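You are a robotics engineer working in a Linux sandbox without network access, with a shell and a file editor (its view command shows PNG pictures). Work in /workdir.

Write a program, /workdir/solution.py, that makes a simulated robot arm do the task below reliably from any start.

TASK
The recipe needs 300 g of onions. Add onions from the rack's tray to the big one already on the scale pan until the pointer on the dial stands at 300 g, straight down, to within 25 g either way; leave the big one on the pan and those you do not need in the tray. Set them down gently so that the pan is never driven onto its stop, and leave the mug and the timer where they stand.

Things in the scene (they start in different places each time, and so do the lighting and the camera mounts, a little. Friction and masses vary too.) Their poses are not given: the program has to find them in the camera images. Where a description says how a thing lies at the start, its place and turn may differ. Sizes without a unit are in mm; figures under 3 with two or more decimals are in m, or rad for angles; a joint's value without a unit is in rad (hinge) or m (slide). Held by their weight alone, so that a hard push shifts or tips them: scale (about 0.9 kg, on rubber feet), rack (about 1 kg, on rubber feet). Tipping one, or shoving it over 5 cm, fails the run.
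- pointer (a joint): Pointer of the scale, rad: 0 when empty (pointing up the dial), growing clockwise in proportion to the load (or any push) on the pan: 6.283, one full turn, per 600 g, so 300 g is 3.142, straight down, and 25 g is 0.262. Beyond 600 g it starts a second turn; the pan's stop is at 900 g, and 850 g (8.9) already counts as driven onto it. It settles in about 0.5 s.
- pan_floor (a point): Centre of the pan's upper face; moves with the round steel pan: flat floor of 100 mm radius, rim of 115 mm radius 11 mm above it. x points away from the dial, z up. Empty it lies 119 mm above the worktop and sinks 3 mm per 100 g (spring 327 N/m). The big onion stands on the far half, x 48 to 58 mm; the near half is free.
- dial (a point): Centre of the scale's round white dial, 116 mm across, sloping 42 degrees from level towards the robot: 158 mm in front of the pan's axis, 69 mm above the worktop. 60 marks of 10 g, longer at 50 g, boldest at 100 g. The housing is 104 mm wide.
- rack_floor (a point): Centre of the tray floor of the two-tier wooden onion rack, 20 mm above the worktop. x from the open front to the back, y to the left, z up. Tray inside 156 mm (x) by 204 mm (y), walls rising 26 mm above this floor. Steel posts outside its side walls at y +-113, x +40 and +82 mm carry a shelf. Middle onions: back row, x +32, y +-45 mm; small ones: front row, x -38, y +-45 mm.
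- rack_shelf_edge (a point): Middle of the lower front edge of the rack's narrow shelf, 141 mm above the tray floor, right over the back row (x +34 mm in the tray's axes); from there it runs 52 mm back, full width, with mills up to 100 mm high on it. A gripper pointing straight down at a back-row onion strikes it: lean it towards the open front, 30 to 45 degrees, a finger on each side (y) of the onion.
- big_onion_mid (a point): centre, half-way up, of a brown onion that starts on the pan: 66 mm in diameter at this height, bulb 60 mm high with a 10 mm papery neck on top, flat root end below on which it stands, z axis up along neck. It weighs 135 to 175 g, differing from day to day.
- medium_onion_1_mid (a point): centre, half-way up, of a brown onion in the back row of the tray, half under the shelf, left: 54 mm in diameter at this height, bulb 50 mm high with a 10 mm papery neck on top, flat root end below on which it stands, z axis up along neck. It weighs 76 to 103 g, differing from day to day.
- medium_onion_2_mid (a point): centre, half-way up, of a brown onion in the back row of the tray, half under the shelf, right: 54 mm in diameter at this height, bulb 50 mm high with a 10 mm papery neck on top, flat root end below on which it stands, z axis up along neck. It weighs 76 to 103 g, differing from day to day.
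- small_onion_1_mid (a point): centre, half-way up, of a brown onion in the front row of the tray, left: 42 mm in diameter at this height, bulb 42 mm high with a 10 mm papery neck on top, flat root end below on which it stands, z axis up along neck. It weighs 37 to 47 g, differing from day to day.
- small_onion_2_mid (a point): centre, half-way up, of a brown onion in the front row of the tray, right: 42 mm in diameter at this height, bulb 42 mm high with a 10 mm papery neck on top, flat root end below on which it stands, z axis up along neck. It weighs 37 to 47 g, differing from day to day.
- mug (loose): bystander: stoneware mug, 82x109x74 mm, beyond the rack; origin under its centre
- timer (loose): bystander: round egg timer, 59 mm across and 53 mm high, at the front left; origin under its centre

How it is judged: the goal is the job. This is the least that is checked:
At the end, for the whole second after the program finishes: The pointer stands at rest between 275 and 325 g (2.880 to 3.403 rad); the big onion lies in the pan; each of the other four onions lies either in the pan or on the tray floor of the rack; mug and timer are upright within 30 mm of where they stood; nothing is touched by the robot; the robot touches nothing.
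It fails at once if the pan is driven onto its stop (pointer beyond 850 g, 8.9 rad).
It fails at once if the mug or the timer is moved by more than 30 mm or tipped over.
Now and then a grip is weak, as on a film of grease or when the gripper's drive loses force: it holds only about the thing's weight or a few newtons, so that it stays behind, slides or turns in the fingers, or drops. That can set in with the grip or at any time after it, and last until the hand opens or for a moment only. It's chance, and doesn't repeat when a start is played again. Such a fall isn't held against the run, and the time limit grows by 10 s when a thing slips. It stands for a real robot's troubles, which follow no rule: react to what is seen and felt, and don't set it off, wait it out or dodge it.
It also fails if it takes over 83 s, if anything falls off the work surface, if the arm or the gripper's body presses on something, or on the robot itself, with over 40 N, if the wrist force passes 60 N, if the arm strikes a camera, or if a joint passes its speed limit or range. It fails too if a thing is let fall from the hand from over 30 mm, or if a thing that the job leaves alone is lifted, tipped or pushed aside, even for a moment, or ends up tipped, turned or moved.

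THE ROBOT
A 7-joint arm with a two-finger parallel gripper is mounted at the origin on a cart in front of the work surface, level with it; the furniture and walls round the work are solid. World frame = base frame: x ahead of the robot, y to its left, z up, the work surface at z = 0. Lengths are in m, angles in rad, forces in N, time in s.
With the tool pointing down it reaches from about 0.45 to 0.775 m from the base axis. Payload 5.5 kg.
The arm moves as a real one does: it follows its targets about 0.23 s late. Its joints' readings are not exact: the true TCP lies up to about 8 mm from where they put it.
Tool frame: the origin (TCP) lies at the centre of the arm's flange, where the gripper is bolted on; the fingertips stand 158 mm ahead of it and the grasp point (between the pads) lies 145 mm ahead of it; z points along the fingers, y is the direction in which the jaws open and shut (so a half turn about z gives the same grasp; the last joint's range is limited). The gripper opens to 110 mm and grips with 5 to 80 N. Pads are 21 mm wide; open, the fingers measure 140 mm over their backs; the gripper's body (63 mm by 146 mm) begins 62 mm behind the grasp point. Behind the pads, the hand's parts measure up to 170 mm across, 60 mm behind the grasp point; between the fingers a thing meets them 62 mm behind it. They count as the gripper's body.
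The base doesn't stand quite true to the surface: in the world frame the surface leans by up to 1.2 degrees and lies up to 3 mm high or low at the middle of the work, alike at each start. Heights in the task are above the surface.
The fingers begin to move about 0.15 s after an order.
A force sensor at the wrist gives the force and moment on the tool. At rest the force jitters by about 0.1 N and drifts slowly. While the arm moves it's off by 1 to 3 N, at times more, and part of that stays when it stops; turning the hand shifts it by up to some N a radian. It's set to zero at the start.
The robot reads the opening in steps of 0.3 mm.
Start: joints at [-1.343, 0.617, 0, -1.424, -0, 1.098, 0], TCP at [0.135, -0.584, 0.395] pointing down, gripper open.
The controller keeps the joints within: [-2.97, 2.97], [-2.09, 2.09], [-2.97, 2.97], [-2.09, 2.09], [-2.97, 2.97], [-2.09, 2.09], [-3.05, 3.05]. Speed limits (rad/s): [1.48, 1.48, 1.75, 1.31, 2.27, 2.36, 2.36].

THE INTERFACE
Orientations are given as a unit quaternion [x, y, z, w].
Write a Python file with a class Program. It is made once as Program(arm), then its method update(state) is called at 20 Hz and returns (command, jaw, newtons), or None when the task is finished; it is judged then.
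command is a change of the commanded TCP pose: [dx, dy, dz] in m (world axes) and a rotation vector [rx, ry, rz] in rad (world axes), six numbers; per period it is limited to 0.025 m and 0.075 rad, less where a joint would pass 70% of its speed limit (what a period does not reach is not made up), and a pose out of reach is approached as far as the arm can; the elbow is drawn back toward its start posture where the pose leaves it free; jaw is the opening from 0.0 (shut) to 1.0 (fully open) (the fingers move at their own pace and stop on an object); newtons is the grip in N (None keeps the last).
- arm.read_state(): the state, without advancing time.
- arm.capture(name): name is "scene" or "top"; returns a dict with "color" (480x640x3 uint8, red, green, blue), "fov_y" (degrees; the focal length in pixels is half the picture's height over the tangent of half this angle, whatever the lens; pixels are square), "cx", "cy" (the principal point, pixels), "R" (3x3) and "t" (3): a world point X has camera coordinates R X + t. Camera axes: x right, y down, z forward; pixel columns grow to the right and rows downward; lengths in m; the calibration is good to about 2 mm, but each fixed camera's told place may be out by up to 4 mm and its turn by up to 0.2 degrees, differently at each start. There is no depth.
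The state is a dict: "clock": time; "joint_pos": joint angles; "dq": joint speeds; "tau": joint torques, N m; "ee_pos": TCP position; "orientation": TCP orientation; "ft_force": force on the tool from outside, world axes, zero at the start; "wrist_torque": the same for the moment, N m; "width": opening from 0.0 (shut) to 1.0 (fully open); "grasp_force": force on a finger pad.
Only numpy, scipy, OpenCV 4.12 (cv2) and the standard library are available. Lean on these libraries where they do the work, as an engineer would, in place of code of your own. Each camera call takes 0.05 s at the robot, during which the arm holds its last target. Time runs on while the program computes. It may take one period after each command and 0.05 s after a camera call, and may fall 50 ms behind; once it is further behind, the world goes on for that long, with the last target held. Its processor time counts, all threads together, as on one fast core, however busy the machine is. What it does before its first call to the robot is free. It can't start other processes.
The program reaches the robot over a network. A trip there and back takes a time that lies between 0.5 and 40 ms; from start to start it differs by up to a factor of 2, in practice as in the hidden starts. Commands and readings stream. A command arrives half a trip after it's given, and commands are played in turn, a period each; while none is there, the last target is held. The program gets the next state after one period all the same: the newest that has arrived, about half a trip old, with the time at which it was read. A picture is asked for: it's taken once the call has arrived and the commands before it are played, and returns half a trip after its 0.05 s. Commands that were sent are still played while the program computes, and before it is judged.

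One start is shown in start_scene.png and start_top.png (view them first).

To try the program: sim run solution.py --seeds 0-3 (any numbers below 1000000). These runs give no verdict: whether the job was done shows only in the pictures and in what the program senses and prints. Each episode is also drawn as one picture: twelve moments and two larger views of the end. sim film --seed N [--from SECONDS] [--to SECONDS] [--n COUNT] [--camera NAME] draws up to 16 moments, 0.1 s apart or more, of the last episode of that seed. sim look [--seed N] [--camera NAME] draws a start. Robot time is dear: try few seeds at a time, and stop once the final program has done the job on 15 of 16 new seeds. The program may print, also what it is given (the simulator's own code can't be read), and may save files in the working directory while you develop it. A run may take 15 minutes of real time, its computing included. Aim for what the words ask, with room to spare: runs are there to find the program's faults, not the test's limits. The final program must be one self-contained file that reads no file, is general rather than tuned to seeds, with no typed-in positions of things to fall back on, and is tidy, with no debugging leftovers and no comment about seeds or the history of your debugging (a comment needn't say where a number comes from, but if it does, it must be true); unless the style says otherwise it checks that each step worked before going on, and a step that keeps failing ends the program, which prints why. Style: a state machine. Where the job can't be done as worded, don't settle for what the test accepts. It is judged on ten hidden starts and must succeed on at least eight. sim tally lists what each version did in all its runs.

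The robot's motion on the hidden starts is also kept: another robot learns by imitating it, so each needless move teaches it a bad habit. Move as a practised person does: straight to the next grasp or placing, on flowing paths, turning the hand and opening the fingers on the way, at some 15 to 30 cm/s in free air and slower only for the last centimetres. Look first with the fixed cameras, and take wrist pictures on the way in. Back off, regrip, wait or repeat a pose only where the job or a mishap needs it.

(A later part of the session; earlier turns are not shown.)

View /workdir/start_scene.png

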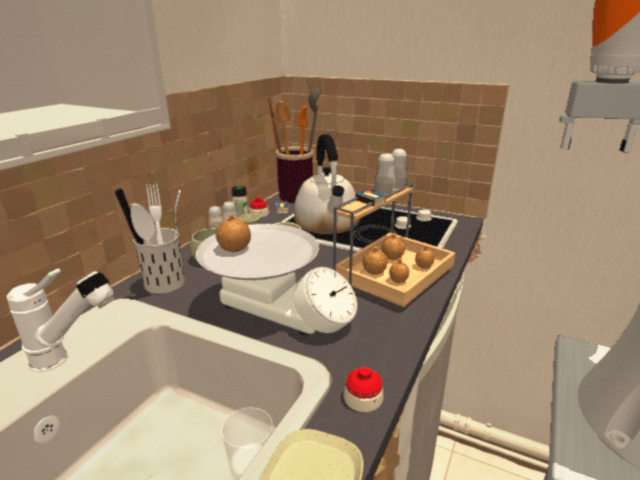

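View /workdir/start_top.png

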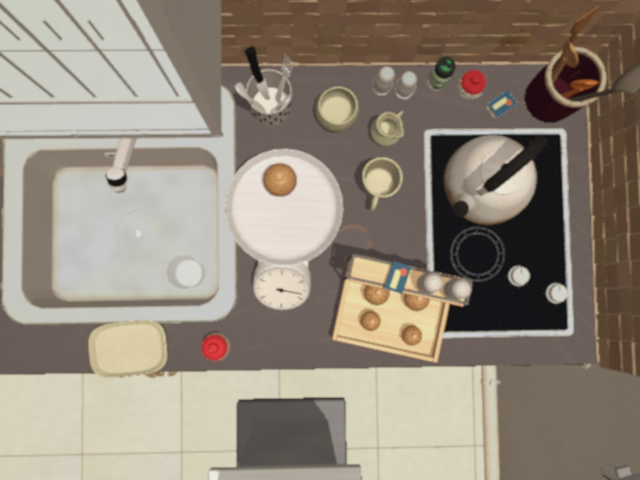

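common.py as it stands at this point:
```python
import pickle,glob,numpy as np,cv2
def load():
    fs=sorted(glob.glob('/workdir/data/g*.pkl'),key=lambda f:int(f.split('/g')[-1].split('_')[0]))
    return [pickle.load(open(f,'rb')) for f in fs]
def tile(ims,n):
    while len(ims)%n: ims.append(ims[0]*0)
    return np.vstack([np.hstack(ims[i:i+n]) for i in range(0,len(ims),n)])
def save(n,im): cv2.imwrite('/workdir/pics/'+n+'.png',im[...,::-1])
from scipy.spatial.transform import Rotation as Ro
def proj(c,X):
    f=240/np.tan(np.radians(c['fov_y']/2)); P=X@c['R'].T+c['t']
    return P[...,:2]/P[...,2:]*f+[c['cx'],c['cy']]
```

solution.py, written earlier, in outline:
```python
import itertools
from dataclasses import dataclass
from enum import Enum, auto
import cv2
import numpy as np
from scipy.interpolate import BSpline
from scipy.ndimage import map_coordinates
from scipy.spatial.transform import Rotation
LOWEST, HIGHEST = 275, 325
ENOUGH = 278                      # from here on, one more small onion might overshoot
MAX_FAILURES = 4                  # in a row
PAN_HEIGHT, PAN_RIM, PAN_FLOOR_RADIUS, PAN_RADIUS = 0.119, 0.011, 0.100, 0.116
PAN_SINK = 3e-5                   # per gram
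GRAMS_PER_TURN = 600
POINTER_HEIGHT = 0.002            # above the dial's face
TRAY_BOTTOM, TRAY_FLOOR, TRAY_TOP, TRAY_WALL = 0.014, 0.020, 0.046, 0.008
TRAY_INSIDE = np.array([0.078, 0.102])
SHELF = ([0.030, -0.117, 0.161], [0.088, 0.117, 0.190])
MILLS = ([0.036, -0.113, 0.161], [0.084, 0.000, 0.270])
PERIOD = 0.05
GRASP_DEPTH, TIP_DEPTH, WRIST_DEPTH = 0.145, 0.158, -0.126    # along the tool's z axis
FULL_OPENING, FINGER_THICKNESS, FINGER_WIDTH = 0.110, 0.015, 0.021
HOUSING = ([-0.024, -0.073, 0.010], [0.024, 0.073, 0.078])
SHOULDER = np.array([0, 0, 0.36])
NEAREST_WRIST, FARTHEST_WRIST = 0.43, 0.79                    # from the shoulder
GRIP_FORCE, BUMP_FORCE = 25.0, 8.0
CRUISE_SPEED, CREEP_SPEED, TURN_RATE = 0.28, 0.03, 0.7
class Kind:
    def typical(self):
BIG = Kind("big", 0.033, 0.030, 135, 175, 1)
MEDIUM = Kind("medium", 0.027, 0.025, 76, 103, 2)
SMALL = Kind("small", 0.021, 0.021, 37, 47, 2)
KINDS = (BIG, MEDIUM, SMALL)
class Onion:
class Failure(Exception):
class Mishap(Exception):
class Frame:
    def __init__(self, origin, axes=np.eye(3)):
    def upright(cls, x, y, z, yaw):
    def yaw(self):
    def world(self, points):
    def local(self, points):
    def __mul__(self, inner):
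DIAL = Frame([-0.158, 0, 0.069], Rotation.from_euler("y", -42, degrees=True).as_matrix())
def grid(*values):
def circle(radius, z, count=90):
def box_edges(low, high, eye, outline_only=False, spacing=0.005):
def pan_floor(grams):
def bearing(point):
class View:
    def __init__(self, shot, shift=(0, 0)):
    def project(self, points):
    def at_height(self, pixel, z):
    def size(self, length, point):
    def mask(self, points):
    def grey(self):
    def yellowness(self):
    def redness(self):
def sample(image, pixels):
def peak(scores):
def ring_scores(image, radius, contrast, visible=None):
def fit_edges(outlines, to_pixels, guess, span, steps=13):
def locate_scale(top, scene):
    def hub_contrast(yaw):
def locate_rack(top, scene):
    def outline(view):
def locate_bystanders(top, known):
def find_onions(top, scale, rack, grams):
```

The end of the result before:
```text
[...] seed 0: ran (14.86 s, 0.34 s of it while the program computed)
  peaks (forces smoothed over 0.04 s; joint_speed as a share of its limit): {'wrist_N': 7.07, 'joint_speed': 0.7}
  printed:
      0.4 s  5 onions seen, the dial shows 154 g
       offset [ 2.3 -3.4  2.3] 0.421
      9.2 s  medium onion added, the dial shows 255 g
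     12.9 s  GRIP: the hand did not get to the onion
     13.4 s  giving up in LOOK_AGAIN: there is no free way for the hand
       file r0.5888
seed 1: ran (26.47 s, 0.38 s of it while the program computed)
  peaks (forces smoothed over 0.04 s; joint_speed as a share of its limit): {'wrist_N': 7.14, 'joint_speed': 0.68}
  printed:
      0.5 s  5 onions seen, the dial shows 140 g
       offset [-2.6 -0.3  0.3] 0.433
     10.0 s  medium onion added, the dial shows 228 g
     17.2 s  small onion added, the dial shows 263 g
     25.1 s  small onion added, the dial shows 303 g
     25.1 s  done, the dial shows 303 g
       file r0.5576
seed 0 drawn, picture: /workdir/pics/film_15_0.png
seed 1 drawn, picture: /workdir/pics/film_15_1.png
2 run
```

```bash
cd /workdir; cat > lg.py <<'E'
from common import *
from solution import *
import sys
np.set_printoptions(suppress=True,linewidth=220,precision=2)
log,shots=pickle.load(open('ex/%s.pkl'%sys.argv[1],'rb'))
a,b,k=float(sys.argv[2]),float(sys.argv[3]),int(sys.argv[4])
for n,st,p,m,o in log[::k]:
    if a<=st['clock']<=b: print('%5.2f %-10s'%(st['clock'],n),np.round(p[:3]*1e3),np.round(np.degrees(p[3:])),'lag',np.round((p[:3]-m)*1e3,1),'F',st['ft_force'].round(1),'w %.1f/%.0f g %.1f'%(st['width']*110,o*1e3,st['grasp_force']),'q',st['joint_pos'][2:],'dq %.2f(%d)'%((r:=abs(st['dq'])/[1.48,1.48,1.75,1.31,2.27,2.36,2.36]).max(),r.argmax()+1))
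E
python3 lg.py r0.5888 0 15 2
```

View /workdir/pics/film_15_1.png

```text
 0.00 look       [ 136. -585.  250.] [-77.  -0.] lag [0. 0. 0.] F [0. 0. 0.] w 110.0/110 g 0.0 q [ 0.   -1.42 -0.    1.1   0.  ] dq 0.00(6)
 0.57 reach      [ 137. -582.  249.] [-77.   0.] lag [ 1.9  2.2 -0.6] F [-0.1  0.1 -0.3] w 110.0/67 g 0.0 q [ 0.   -1.42  0.    1.1   0.  ] dq 0.01(4)
 0.68 reach      [ 139. -580.  249.] [-76.   0.] lag [ 3.7  4.2 -1.2] F [-0.5 -0.3  0.1] w 110.0/67 g 0.0 q [ 0.   -1.42 -0.    1.1  -0.  ] dq 0.02(4)
 0.78 reach      [ 141. -578.  248.] [-76.   0.] lag [ 4.7  5.3 -1.5] F [-0.8  0.1  0.2] w 87.1/67 g 0.0 q [ 0.   -1.43 -0.    1.1  -0.  ] dq 0.04(4)
 0.88 reach      [ 143. -576.  247.] [-76.   0.] lag [ 5.1  5.7 -1.7] F [-0.2 -0.2 -0.2] w 69.4/67 g 0.0 q [ 0.   -1.43 -0.    1.09 -0.  ] dq 0.06(4)
 0.97 reach      [ 146. -573.  247.] [-75.   1.] lag [ 6.3  7.  -2. ] F [-0.6 -0.2 -0.4] w 67.2/67 g 0.0 q [ 0.   -1.44 -0.    1.09 -0.  ] dq 0.06(4)
 1.07 reach      [ 151. -567.  245.] [-74.   1.] lag [ 9.4 10.6 -3.1] F [-0.4  0.2  0.1] w 66.9/67 g 0.0 q [ 0.01 -1.45 -0.    1.08 -0.  ] dq 0.07(4)
 1.18 reach      [ 158. -559.  243.] [-73.   1.] lag [13.7 15.4 -4.5] F [-0.5 -0.9  0.1] w 66.9/67 g 0.0 q [ 0.01 -1.46 -0.    1.07 -0.01] dq 0.11(4)
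 1.27 reach      [ 168. -548.  240.] [-71.   2.] lag [19.4 21.9 -6.3] F [-1.1 -0.6  0.4] w 66.9/67 g 0.0 q [ 0.01 -1.48 -0.01  1.06 -0.01] dq 0.15(4)
 1.38 reach      [ 181. -533.  235.] [-69.   3.] lag [27.5 31.  -9. ] F [-1.   0.4 -0.9] w 66.9/67 g 0.0 q [ 0.02 -1.5  -0.01  1.04 -0.01] dq 0.20(4)
 1.48 reach      [ 199. -513.  229.] [-66.   4.] lag [ 37.3  42.1 -12.2] F [-1.  -0.6  0.5] w 66.9/67 g 0.0 q [ 0.02 -1.53 -0.01  1.02 -0.02] dq 0.28(4)
 1.57 reach      [ 217. -493.  223.] [-62.   5.] lag [ 44.1  50.1 -14.4] F [-1.9 -0.6  0.1] w 66.9/67 g 0.0 q [ 0.03 -1.57 -0.02  0.98 -0.02] dq 0.37(4)
 1.68 reach      [ 235. -473.  217.] [-59.   6.] lag [ 47.4  54.3 -15.6] F [-1.  -1.3 -0.1] w 66.9/67 g 0.0 q [ 0.05 -1.63 -0.03  0.94 -0.03] dq 0.42(4)
 1.77 reach      [ 253. -452.  211.] [-56.   7.] lag [ 48.6  56.1 -16. ] F [-1.1  1.1 -0.8] w 66.9/67 g 0.0 q [ 0.06 -1.68 -0.03  0.89 -0.03] dq 0.43(4)
 1.88 reach      [ 271. -432.  206.] [-53.   8.] lag [ 49.1  56.8 -16.2] F [ 0.2 -0.3 -0. ] w 66.9/67 g 0.0 q [ 0.08 -1.74 -0.04  0.84 -0.04] dq 0.41(4)
 1.98 reach      [ 290. -412.  200.] [-49.   9.] lag [ 49.2  57.1 -16.2] F [-0.5 -1.  -0. ] w 66.9/67 g 0.0 q [ 0.09 -1.79 -0.05  0.79 -0.04] dq 0.38(4)
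 2.08 reach      [ 308. -391.  194.] [-46.  10.] lag [ 49.3  57.2 -16.2] F [-0.6 -0.1 -0.4] w 66.9/67 g 0.0 q [ 0.11 -1.84 -0.06  0.74 -0.05] dq 0.34(4)
 2.17 reach      [ 326. -371.  188.] [-43.  11.] lag [ 49.3  57.2 -16.2] F [-2.1  0.1 -0.1] w 66.9/67 g 0.0 q [ 0.13 -1.88 -0.06  0.69 -0.05] dq 0.31(4)
 2.27 reach      [ 344. -351.  182.] [-40.  12.] lag [ 49.3  57.2 -16.2] F [0.6 0.7 0.6] w 66.9/67 g 0.0 q [ 0.14 -1.92 -0.07  0.64 -0.04] dq 0.27(4)
 2.38 reach      [ 362. -330.  176.] [-36.  13.] lag [ 49.4  57.3 -16.2] F [-2.  -0.4 -0.2] w 66.9/67 g 0.0 q [ 0.16 -1.95 -0.08  0.6  -0.04] dq 0.27(1)
 2.48 reach      [ 380. -310.  170.] [-33.  14.] lag [ 49.4  57.3 -16.2] F [-1.6  0.6 -0.3] w 66.9/67 g 0.0 q [ 0.17 -1.98 -0.09  0.55 -0.03] dq 0.28(1)
 2.58 reach      [ 398. -290.  164.] [-30.  15.] lag [ 49.5  57.3 -16.2] F [-1.7 -0.4  0.4] w 66.9/67 g 0.0 q [ 0.18 -2.   -0.1   0.51 -0.03] dq 0.29(1)
 2.67 reach      [ 416. -269.  158.] [-27.  16.] lag [ 49.6  57.3 -16.3] F [-0.3  0.4 -0.9] w 66.9/67 g 0.0 q [ 0.19 -2.02 -0.12  0.47 -0.02] dq 0.30(1)
 2.77 reach      [ 435. -249.  151.] [-23.  17.] lag [ 49.9  56.8 -17.2] F [ 0.3  1.  -2.3] w 66.9/67 g 0.0 q [ 0.2  -2.04 -0.13  0.43 -0.01] dq 0.32(1)
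 2.88 reach      [ 454. -231.  144.] [-20.  18.] lag [ 50.6  55.6 -19. ] F [-0.3 -1.  -0.1] w 66.9/67 g 0.0 q [ 0.21 -2.04 -0.15  0.4   0.01] dq 0.33(1)
 2.98 reach      [ 473. -213.  134.] [-17.  20.] lag [ 51.6  53.4 -22. ] F [-0.2 -0.3  0.1] w 66.9/67 g 0.0 q [ 0.21 -2.05 -0.17  0.37  0.02] dq 0.34(1)
 3.08 reach      [ 491. -199.  124.] [-15.  22.] lag [ 50.6  48.2 -24.9] F [-0.8  1.5  1.3] w 66.9/67 g 0.0 q [ 0.21 -2.05 -0.19  0.33  0.03] dq 0.34(1)
 3.17 reach      [ 503. -191.  115.] [-14.  24.] lag [ 44.3  38.  -25.3] F [-1.1 -0.1 -1. ] w 66.9/67 g 0.0 q [ 0.21 -2.05 -0.2   0.27  0.04] dq 0.35(1)
 3.27 reach      [ 512. -186.  108.] [-13.  26.] lag [ 35.3  26.3 -23.4] F [0.2 0.4 0.5] w 66.9/67 g 0.0 q [ 0.2  -2.05 -0.22  0.21  0.05] dq 0.31(1)
 3.38 reach      [ 518. -185.  102.] [-12.  27.] lag [ 26.4  16.1 -20.3] F [-1.  -0.2 -1.1] w 66.9/67 g 0.0 q [ 0.19 -2.04 -0.23  0.15  0.05] dq 0.24(6)
 3.48 reach      [ 522. -184.   98.] [-12.  28.] lag [ 19.    8.7 -16.6] F [-0.5  0.8 -1.3] w 66.9/67 g 0.0 q [ 0.17 -2.04 -0.23  0.1   0.05] dq 0.21(6)
 3.58 reach      [ 525. -184.   94.] [-12.  28.] lag [ 13.3   4.  -13.1] F [-0.3 -0.3 -0.9] w 66.9/67 g 0.0 q [ 0.16 -2.04 -0.24  0.05  0.05] dq 0.18(6)
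 3.67 reach      [ 527. -184.   92.] [-12.  29.] lag [  9.2   1.4 -10. ] F [-1.5 -0.3 -0.8] w 66.9/67 g 0.0 q [ 0.15 -2.04 -0.24  0.01  0.05] dq 0.14(6)
 3.89 sight_hand [ 531. -188.   91.] [-12.  29.] lag [ 3.5  0.2 -5.3] F [-0.6 -0.3 -1.3] w 66.9/67 g 0.0 q [ 0.13 -2.04 -0.24 -0.04  0.05] dq 0.06(6)
 3.99 sight_hand [ 533. -187.   87.] [-12.  30.] lag [ 4.4  0.4 -7.9] F [-1.3  0.3  0.2] w 66.9/67 g 0.0 q [ 0.13 -2.04 -0.24 -0.05  0.05] dq 0.04(6)
 4.09 sight_hand [ 536. -187.   81.] [-12.  30.] lag [  6.2   0.5 -11.7] F [-1.  -0.4  0. ] w 66.9/67 g 0.0 q [ 0.12 -2.04 -0.24 -0.06  0.05] dq 0.06(6)
 4.19 sight_hand [ 541. -187.   73.] [-12.  32.] lag [  9.4   0.1 -16.6] F [-0.7 -0.8  0. ] w 66.9/67 g 0.0 q [ 0.12 -2.04 -0.24 -0.08  0.05] dq 0.09(6)
 4.29 sight_hand [ 548. -189.   63.] [-12.  34.] lag [ 13.8  -1.5 -21.5] F [-1.5 -0.1  0.2] w 66.9/67 g 0.0 q [ 0.11 -2.04 -0.23 -0.11  0.05] dq 0.14(6)
 4.39 sight_hand [ 554. -190.   55.] [-12.  35.] lag [ 15.2  -2.6 -22.3] F [-2.   0.6 -0.1] w 66.9/67 g 0.0 q [ 0.1  -2.03 -0.23 -0.15  0.05] dq 0.21(6)
 4.49 sight_hand [ 558. -191.   50.] [-12.  36.] lag [ 13.6  -2.7 -19.4] F [-0.8  0.5 -0.8] w 66.9/67 g 0.0 q [ 0.08 -2.03 -0.22 -0.2   0.05] dq 0.22(6)
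 4.59 sight_hand [ 560. -191.   46.] [-12.  37.] lag [ 10.9  -2.3 -15.2] F [-0.5 -0.4 -1.6] w 66.9/67 g 0.0 q [ 0.07 -2.03 -0.22 -0.25  0.04] dq 0.18(6)
 4.69 sight_hand [ 562. -192.   44.] [-12.  37.] lag [  8.3  -1.8 -11.4] F [-1.2 -1.2 -0.6] w 66.9/67 g 0.0 q [ 0.06 -2.02 -0.21 -0.29  0.04] dq 0.14(2)
 4.79 grip       [ 562. -192.   44.] [-12.  37.] lag [ 4.7 -1.1 -6.4] F [-1.2 -0.5 -1.2] w 66.9/67 g 0.0 q [ 0.06 -2.01 -0.21 -0.31  0.03] dq 0.11(2)
 4.89 grip       [ 562. -192.   44.] [-12.  37.] lag [ 2.2 -0.5 -3. ] F [-0.6 -0.4 -0.9] w 66.9/0 g 0.0 q [ 0.06 -2.01 -0.2  -0.33  0.03] dq 0.06(2)
 4.99 grip       [ 562. -192.   44.] [-12.  37.] lag [ 0.9 -0.2 -1.2] F [-0.5 -0.4 -0.8] w 66.9/0 g 0.0 q [ 0.06 -2.01 -0.2  -0.34  0.03] dq 0.03(2)
 5.09 grip       [ 562. -192.   44.] [-12.  37.] lag [ 0.4 -0.1 -0.5] F [-1.  -0.3 -0.9] w 60.2/0 g 0.0 q [ 0.06 -2.01 -0.2  -0.34  0.03] dq 0.01(2)
 5.19 carry      [ 560. -191.   46.] [-12.  37.] lag [-1.8  0.3  2.2] F [-3.9  0.6  6. ] w 52.6/0 g 25.0 q [ 0.06 -2.01 -0.2  -0.35  0.03] dq 0.01(6)
 5.29 carry      [ 558. -191.   50.] [-12.  36.] lag [-4.2  0.9  5.6] F [-0.9 -0.6 -1.1] w 52.6/0 g 25.0 q [ 0.06 -2.01 -0.2  -0.35  0.03] dq 0.02(6)
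 5.39 carry      [ 554. -190.   55.] [-12.  35.] lag [-6.8  1.4  9.4] F [-0.9  0.1 -2.2] w 52.6/0 g 25.0 q [ 0.06 -2.01 -0.2  -0.34  0.03] dq 0.05(2)
 5.49 carry      [ 549. -189.   62.] [-12.  34.] lag [-10.1   2.1  14. ] F [-0.7 -0.8 -1.7] w 52.6/0 g 25.0 q [ 0.06 -2.01 -0.2  -0.33  0.03] dq 0.08(2)
 5.59 carry      [ 542. -187.   72.] [-12.  32.] lag [-14.6   3.1  20. ] F [-1.4  0.1 -1.7] w 52.6/0 g 25.0 q [ 0.06 -2.02 -0.2  -0.31  0.03] dq 0.12(2)
 5.69 carry      [ 531. -185.   86.] [-12.  29.] lag [-20.8   4.4  28.4] F [-0.2 -0.4 -1.5] w 52.6/0 g 25.0 q [ 0.07 -2.02 -0.21 -0.27  0.03] dq 0.17(6)
 5.79 carry      [ 521. -181.  101.] [-12.  27.] lag [-25.    7.   35.5] F [-0.1 -1.5 -2.1] w 52.6/0 g 25.0 q [ 0.08 -2.03 -0.21 -0.22  0.04] dq 0.26(6)
 5.89 carry      [ 516. -170.  116.] [-13.  25.] lag [-21.9  16.9  39.2] F [-0.6 -2.2 -1.1] w 52.6/0 g 25.0 q [ 0.1  -2.04 -0.22 -0.15  0.04] dq 0.36(6)
 5.99 carry      [ 517. -148.  132.] [-14.  24.] lag [-12.8  34.9  41.7] F [ 0.2 -0.8 -1. ] w 52.6/0 g 25.0 q [ 0.11 -2.04 -0.22 -0.06  0.05] dq 0.36(6)
 6.09 carry      [ 521. -124.  145.] [-15.  24.] lag [-1.5 51.4 40.6] F [-1.1 -1.8 -1.8] w 52.6/0 g 25.0 q [ 0.12 -2.04 -0.21  0.02  0.06] dq 0.31(2)
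 6.19 carry      [528. -99. 156.] [-17.  25.] lag [ 8.4 61.5 37. ] F [-1.7 -2.5 -0.1] w 52.6/0 g 25.0 q [ 0.1  -2.05 -0.2   0.08  0.1 ] dq 0.47(1)
 6.29 carry      [538. -75. 166.] [-18.  26.] lag [17.8 67.7 33.3] F [-2.7 -1.9  0.3] w 52.6/0 g 25.0 q [ 0.06 -2.05 -0.18  0.12  0.15] dq 0.61(1)
 6.39 carry      [552. -52. 173.] [-20.  27.] lag [27.8 72.5 30.5] F [-1.4 -0.5 -1.3] w 52.6/0 g 25.0 q [ 0.   -2.05 -0.17  0.15  0.21] dq 0.66(1)
 6.49 carry      [567. -29. 179.] [-21.  28.] lag [38.  76.8 28. ] F [-2.9 -0.2 -2.2] w 52.6/0 g 25.0 q [-0.06 -2.05 -0.16  0.16  0.27] dq 0.69(1)
 6.59 carry      [585.  -8. 183.] [-22.  29.] lag [48.1 80.5 25.5] F [-2.  -1.1 -2.1] w 52.6/0 g 25.0 q [-0.12 -2.04 -0.15  0.18  0.34] dq 0.69(1)
 6.69 carry      [605.  12. 186.] [-23.  31.] lag [57.4 83.2 22.9] F [ 1.  -0.3 -0.4] w 52.6/0 g 25.0 q [-0.19 -2.02 -0.15  0.18  0.41] dq 0.70(1)
 6.79 carry      [625.  31. 187.] [-25.  33.] lag [64.8 84.9 20. ] F [-1.9 -1.4 -1.6] w 52.6/0 g 25.0 q [-0.26 -2.   -0.15  0.19  0.48] dq 0.70(1)
 6.89 carry      [645.  49. 185.] [-26.  34.] lag [68.  85.  15.6] F [-1.4 -1.   0.7] w 52.6/0 g 25.0 q [-0.33 -1.96 -0.14  0.2   0.55] dq 0.68(1)
 6.99 carry      [659.  61. 181.] [-26.  36.] lag [63.3 79.5  9.7] F [-0.6 -0.7 -0.3] w 52.6/0 g 25.0 q [-0.39 -1.92 -0.14  0.21  0.62] dq 0.62(1)
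 7.09 carry      [668.  70. 175.] [-27.  36.] lag [53.4 69.8  3.8] F [-0.9  1.   0.1] w 52.6/0 g 25.0 q [-0.45 -1.87 -0.13  0.22  0.69] dq 0.50(1)
 7.19 carry      [673.  75. 169.] [-27.  37.] lag [42.2 58.9 -0.7] F [-0.1  1.3  0.1] w 52.6/0 g 25.0 q [-0.49 -1.82 -0.12  0.23  0.74] dq 0.35(1)
 7.29 carry      [675.  77. 163.] [-27.  37.] lag [32.3 49.1 -2.7] F [-0.7  0.3 -1.8] w 52.6/0 g 25.0 q [-0.53 -1.79 -0.12  0.23  0.79] dq 0.25(2)
 7.39 carry      [676.  78. 158.] [-27.  37.] lag [24.8 41.6 -2.1] F [-0.4  1.2  0.1] w 52.6/0 g 25.0 q [-0.54 -1.76 -0.11  0.23  0.82] dq 0.19(2)
 7.49 carry      [676.  78. 155.] [-27.  37.] lag [20.  36.9  0.2] F [-0.3  0.9 -0.8] w 52.6/0 g 25.0 q [-0.55 -1.75 -0.11  0.23  0.84] dq 0.14(2)
 7.59 set_down   [677.  78. 151.] [-28.  37.] lag [16.5 33.4  4.3] F [-0.3  0.2 -2.2] w 52.6/0 g 25.0 q [-0.56 -1.74 -0.11  0.22  0.85] dq 0.10(2)
 7.81 set_down   [677.  78. 147.] [-28.  37.] lag [15.3 32.3  6.5] F [-0.2  0.2 -2. ] w 52.6/0 g 25.0 q [-0.56 -1.73 -0.11  0.21  0.87] dq 0.04(2)
 8.03 set_down   [677.  78. 136.] [-28.  37.] lag [15.1 32.1 -0.7] F [-0.9 -0.2 -1. ] w 52.6/0 g 25.0 q [-0.56 -1.73 -0.11  0.2   0.88] dq 0.03(2)
 8.19 release    [677.  78. 136.] [-28.  37.] lag [15.  32.2  1.2] F [-1.5 -0.   2.1] w 52.6/68 g 25.0 q [-0.56 -1.73 -0.11  0.2   0.88] dq 0.04(2)
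 8.29 release    [677.  78. 136.] [-28.  37.] lag [14.9 32.1  5.8] F [-1.3 -0.3  1.6] w 52.6/68 g 25.0 q [-0.56 -1.73 -0.11  0.19  0.89] dq 0.07(2)
 8.39 release    [676.  78. 137.] [-28.  37.] lag [14.2 32.6 10.9] F [-3.5 -2.7  3.2] w 64.8/68 g 1.6 q [-0.56 -1.73 -0.11  0.18  0.89] dq 0.03(2)
 8.49 release    [674.  80. 140.] [-28.  37.] lag [12.1 33.7 15.8] F [-1.  -1.1  0.4] w 67.5/68 g 0.5 q [-0.56 -1.73 -0.12  0.18  0.89] dq 0.01(2)
 8.59 release    [671.  81. 145.] [-28.  37.] lag [ 9.5 35.  20.2] F [ 0.2 -0.8 -0.3] w 67.8/68 g 0.4 q [-0.56 -1.73 -0.12  0.18  0.89] dq 0.02(4)
 8.69 release    [666.  83. 151.] [-28.  37.] lag [ 6.7 36.5 24.8] F [-0.5 -0.6 -0.9] w 67.8/68 g 0.1 q [-0.56 -1.74 -0.12  0.18  0.9 ] dq 0.05(2)
 8.79 release    [660.  86. 160.] [-28.  37.] lag [ 3.  38.4 30.4] F [ 0.3 -0.3 -1.1] w 68.2/68 g 0.0 q [-0.56 -1.74 -0.12  0.18  0.9 ] dq 0.07(2)
 8.89 release    [653.  90. 171.] [-28.  37.] lag [-1.2 40.6 36.8] F [-0.6 -1.  -1.4] w 68.2/68 g 0.0 q [-0.57 -1.75 -0.13  0.19  0.9 ] dq 0.11(2)
 8.99 release    [647.  94. 180.] [-28.  37.] lag [-2.2 41.1 38.2] F [-0.6 -1.4 -0.1] w 68.2/68 g 0.0 q [-0.58 -1.77 -0.13  0.2   0.91] dq 0.15(2)
 9.09 weigh      [644.  95. 184.] [-28.  37.] lag [ 1.6 38.9 32.2] F [-1.5 -1.1  0. ] w 68.2/68 g 0.0 q [-0.59 -1.78 -0.13  0.21  0.91] dq 0.16(2)
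 9.31 reach      [643.  92. 183.] [-27.  37.] lag [10.5 30.9 15.8] F [-1.1 -0.5 -0.3] w 68.2/63 g 0.0 q [-0.61 -1.81 -0.15  0.23  0.92] dq 0.06(2)
 9.41 reach      [641.  90. 182.] [-27.  37.] lag [10.8 27.9 13. ] F [-1.   0.2  0.1] w 68.2/63 g 0.0 q [-0.61 -1.81 -0.15  0.24  0.92] dq 0.04(2)
 9.51 reach      [640.  87. 182.] [-27.  36.] lag [10.7 26.3 11.8] F [-0.7  0.2 -1. ] w 63.9/63 g 0.0 q [-0.61 -1.82 -0.15  0.24  0.92] dq 0.04(1)
 9.61 reach      [638.  85. 181.] [-27.  36.] lag [10.7 25.7 11.3] F [ 0.  -0.5  0.2] w 63.0/63 g 0.0 q [-0.6  -1.82 -0.16  0.23  0.92] dq 0.06(1)
 9.71 reach      [635.  79. 180.] [-27.  35.] lag [ 8.7 22.5 10.4] F [-0.9 -0.4 -0.9] w 63.0/63 g 0.0 q [-0.59 -1.83 -0.16  0.23  0.91] dq 0.07(1)
 9.81 reach      [630.  73. 179.] [-26.  35.] lag [ 6.2 18.5  9.5] F [-0.4  0.1 -0.4] w 63.0/63 g 0.0 q [-0.59 -1.83 -0.16  0.23  0.91] dq 0.10(1)
 9.91 reach      [624.  63. 176.] [-26.  34.] lag [ 2.3 12.6  8.2] F [-0.7  0.8 -0.8] w 63.0/63 g 0.0 q [-0.57 -1.84 -0.17  0.23  0.9 ] dq 0.14(1)
10.01 reach      [615.  49. 173.] [-25.  32.] lag [-3.   4.4  6.3] F [-1.3  1.5 -1.6] w 63.0/63 g 0.0 q [-0.55 -1.85 -0.17  0.22  0.88] dq 0.21(1)
10.11 reach      [602.  30. 169.] [-24.  30.] lag [-10.5  -7.    3.9] F [ 0.2  0.5 -0.6] w 63.0/63 g 0.0 q [-0.52 -1.87 -0.18  0.21  0.85] dq 0.31(1)
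10.21 reach      [587.   7. 164.] [-22.  28.] lag [-17.9 -18.2   1.6] F [-1.6  1.8 -0.6] w 63.0/63 g 0.0 q [-0.48 -1.89 -0.19  0.21  0.81] dq 0.46(1)
10.31 reach      [572. -16. 159.] [-21.  26.] lag [-23.  -25.8   0.1] F [-0.7 -0.7 -0.3] w 63.0/63 g 0.0 q [-0.42 -1.91 -0.19  0.2   0.76] dq 0.60(1)
10.41 reach      [557. -38. 154.] [-20.  24.] lag [-27.1 -31.9  -1. ] F [-2.1  0.7  0.3] w 63.0/63 g 0.0 q [-0.36 -1.93 -0.2   0.2   0.69] dq 0.66(1)
10.51 reach      [542. -61. 149.] [-18.  21.] lag [-30.9 -37.8  -2.3] F [-0.6 -1.3  0.2] w 63.0/63 g 0.0 q [-0.29 -1.95 -0.2   0.2   0.63] dq 0.68(1)
10.61 reach      [528. -84. 143.] [-17.  19.] lag [-34.8 -43.7  -3.5] F [-0.3 -1.4 -0.4] w 63.0/63 g 0.0 q [-0.22 -1.97 -0.2   0.21  0.56] dq 0.69(1)
10.71 reach      [ 513. -107.  138.] [-16.  17.] lag [-38.7 -49.6  -4.8] F [-0.3 -1.2  1.1] w 63.0/63 g 0.0 q [-0.15 -1.98 -0.2   0.22  0.49] dq 0.70(1)
10.81 reach      [ 498. -129.  132.] [-14.  14.] lag [-42.1 -54.9  -6.8] F [-1.7 -1.6 -0.1] w 63.0/63 g 0.0 q [-0.08 -1.99 -0.2   0.24  0.41] dq 0.70(1)
10.91 reach      [ 485. -150.  125.] [-13.  12.] lag [-43.3 -57.3 -10.3] F [ 0.9 -0.9 -0.3] w 63.0/63 g 0.0 q [-0.01 -2.   -0.19  0.26  0.33] dq 0.70(1)
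11.01 reach      [ 477. -164.  116.] [-12.  11.] lag [-38.9 -51.7 -13.7] F [-0.9 -0.6  0.2] w 63.0/63 g 0.0 q [ 0.05 -2.   -0.19  0.29  0.25] dq 0.68(1)
11.11 reach      [ 473. -172.  107.] [-12.  10.] lag [-30.  -39.7 -17. ] F [-1.1 -2.5 -0.7] w 63.0/63 g 0.0 q [ 0.09 -2.   -0.19  0.31  0.17] dq 0.57(1)
11.21 reach      [ 475. -173.   95.] [-12.  10.] lag [-18.5 -24.4 -20.7] F [-2.3 -0.1 -0.8] w 63.0/63 g 0.0 q [ 0.13 -1.99 -0.19  0.33  0.11] dq 0.38(1)
11.31 reach      [ 477. -174.   80.] [-12.  10.] lag [ -9.4 -13.5 -27.6] F [-1.9 -2.7  0.6] w 63.0/63 g 0.0 q [ 0.14 -1.99 -0.18  0.34  0.06] dq 0.19(1)
11.41 reach      [ 480. -174.   66.] [-12.  10.] lag [ -4.7  -7.8 -31.1] F [-1.  -2.3 -0.8] w 63.0/63 g 0.0 q [ 0.14 -1.98 -0.18  0.33  0.04] dq 0.19(2)
11.51 reach      [ 481. -175.   56.] [-12.  10.] lag [ -3.5  -5.5 -28.2] F [-1.1 -0.7 -1.3] w 63.0/63 g 0.0 q [ 0.14 -1.97 -0.18  0.31  0.03] dq 0.22(2)
11.61 reach      [ 483. -175.   50.] [-12.  10.] lag [ -3.8  -4.3 -21.8] F [-1.7 -0.9 -0.4] w 63.0/63 g 0.0 q [ 0.13 -1.96 -0.19  0.29  0.03] dq 0.21(2)
11.71 reach      [ 483. -175.   45.] [-12.  10.] lag [ -4.6  -3.7 -15.1] F [-1.  -0.8 -0.4] w 63.0/63 g 0.0 q [ 0.12 -1.95 -0.19  0.27  0.03] dq 0.17(2)
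11.81 reach      [ 484. -175.   41.] [-12.  10.] lag [-5.4 -3.4 -9.5] F [-1.3 -0.6 -0.4] w 63.0/63 g 0.0 q [ 0.11 -1.95 -0.19  0.26  0.03] dq 0.13(2)
11.91 grip       [ 484. -175.   40.] [-12.  10.] lag [-6.2 -3.1 -4.4] F [-0.1 -0.4 -0.2] w 63.0/63 g 0.0 q [ 0.11 -1.94 -0.19  0.25  0.03] dq 0.10(2)
12.01 grip       [ 484. -175.   40.] [-12.  10.] lag [-6.9 -3.   0.6] F [-1.  -0.8 -1.2] w 63.0/63 g 0.0 q [ 0.1  -1.94 -0.19  0.24  0.03] dq 0.07(2)
12.11 grip       [ 484. -175.   40.] [-12.  10.] lag [-7.4 -2.9  3.5] F [-0.8 -0.3 -0.4] w 63.0/63 g 0.0 q [ 0.1  -1.93 -0.19  0.23  0.03] dq 0.03(2)
12.21 grip       [ 484. -175.   40.] [-12.  10.] lag [-7.6 -2.8  4.8] F [-1.  -0.4 -0.3] w 63.0/63 g 0.0 q [ 0.1  -1.93 -0.19  0.23  0.03] dq 0.01(2)
12.31 grip       [ 484. -175.   40.] [-12.  10.] lag [-7.7 -2.8  5.4] F [-1.2 -0.1 -0.3] w 63.0/63 g 0.0 q [ 0.1  -1.93 -0.19  0.23  0.03] dq 0.01(2)
12.41 grip       [ 484. -175.   40.] [-12.  10.] lag [-7.8 -2.8  5.6] F [-1.4  0.1 -0.1] w 63.0/63 g 0.0 q [ 0.1  -1.93 -0.18  0.23  0.03] dq 0.01(5)
12.51 grip       [ 484. -175.   40.] [-12.  10.] lag [-7.8 -2.8  5.7] F [-1.1  0.1 -0.2] w 63.0/63 g 0.0 q [ 0.1  -1.93 -0.18  0.23  0.02] dq 0.01(5)
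12.61 grip       [ 484. -175.   40.] [-12.  10.] lag [-7.8 -2.8  5.7] F [-1.1  0.  -0. ] w 63.0/63 g 0.0 q [ 0.1  -1.93 -0.18  0.23  0.02] dq 0.01(5)
12.71 grip       [ 484. -175.   40.] [-12.  10.] lag [-7.8 -2.7  5.7] F [-1.1  0.  -0. ] w 63.0/63 g 0.0 q [ 0.1  -1.93 -0.18  0.23  0.02] dq 0.00(5)
12.81 grip       [ 484. -175.   40.] [-12.  10.] lag [-7.8 -2.8  5.7] F [-1.   0.2 -0.1] w 63.0/63 g 0.0 q [ 0.1  -1.93 -0.18  0.23  0.02] dq 0.01(5)
12.91 recover    [ 484. -175.   40.] [-12.  10.] lag [-7.8 -2.7  5.7] F [-1.1 -0.1 -0.1] w 63.0/63 g 0.0 q [ 0.1  -1.93 -0.18  0.23  0.02] dq 0.01(5)
13.01 recover    [ 484. -175.   40.] [-12.  10.] lag [-7.8 -2.8  5.7] F [-1.  -0.1 -0. ] w 63.0/63 g 0.0 q [ 0.1  -1.93 -0.17  0.23  0.02] dq 0.01(5)
13.11 recover    [ 484. -175.   40.] [-12.  10.] lag [-7.8 -2.8  5.7] F [-1.   0.  -0.1] w 63.0/63 g 0.0 q [ 0.1  -1.93 -0.17  0.23  0.01] dq 0.01(5)
13.21 recover    [ 484. -175.   40.] [-12.  10.] lag [-7.8 -2.8  5.7] F [-1. -0. -0.] w 63.0/63 g 0.0 q [ 0.09 -1.93 -0.17  0.23  0.01] dq 0.01(5)
13.31 recover    [ 484. -175.   40.] [-12.  10.] lag [-7.8 -2.8  5.7] F [-1.  -0.  -0.2] w 63.0/63 g 0.0 q [ 0.09 -1.93 -0.17  0.23  0.01] dq 0.01(5)
13.41 look_again [ 492. -173.   34.] [-12. -12.] lag [0. 0. 0.] F [-1.1 -0.1 -0.1] w 63.0/63 g 0.0 q [ 0.09 -1.93 -0.17  0.23  0.01] dq 0.01(5)
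```

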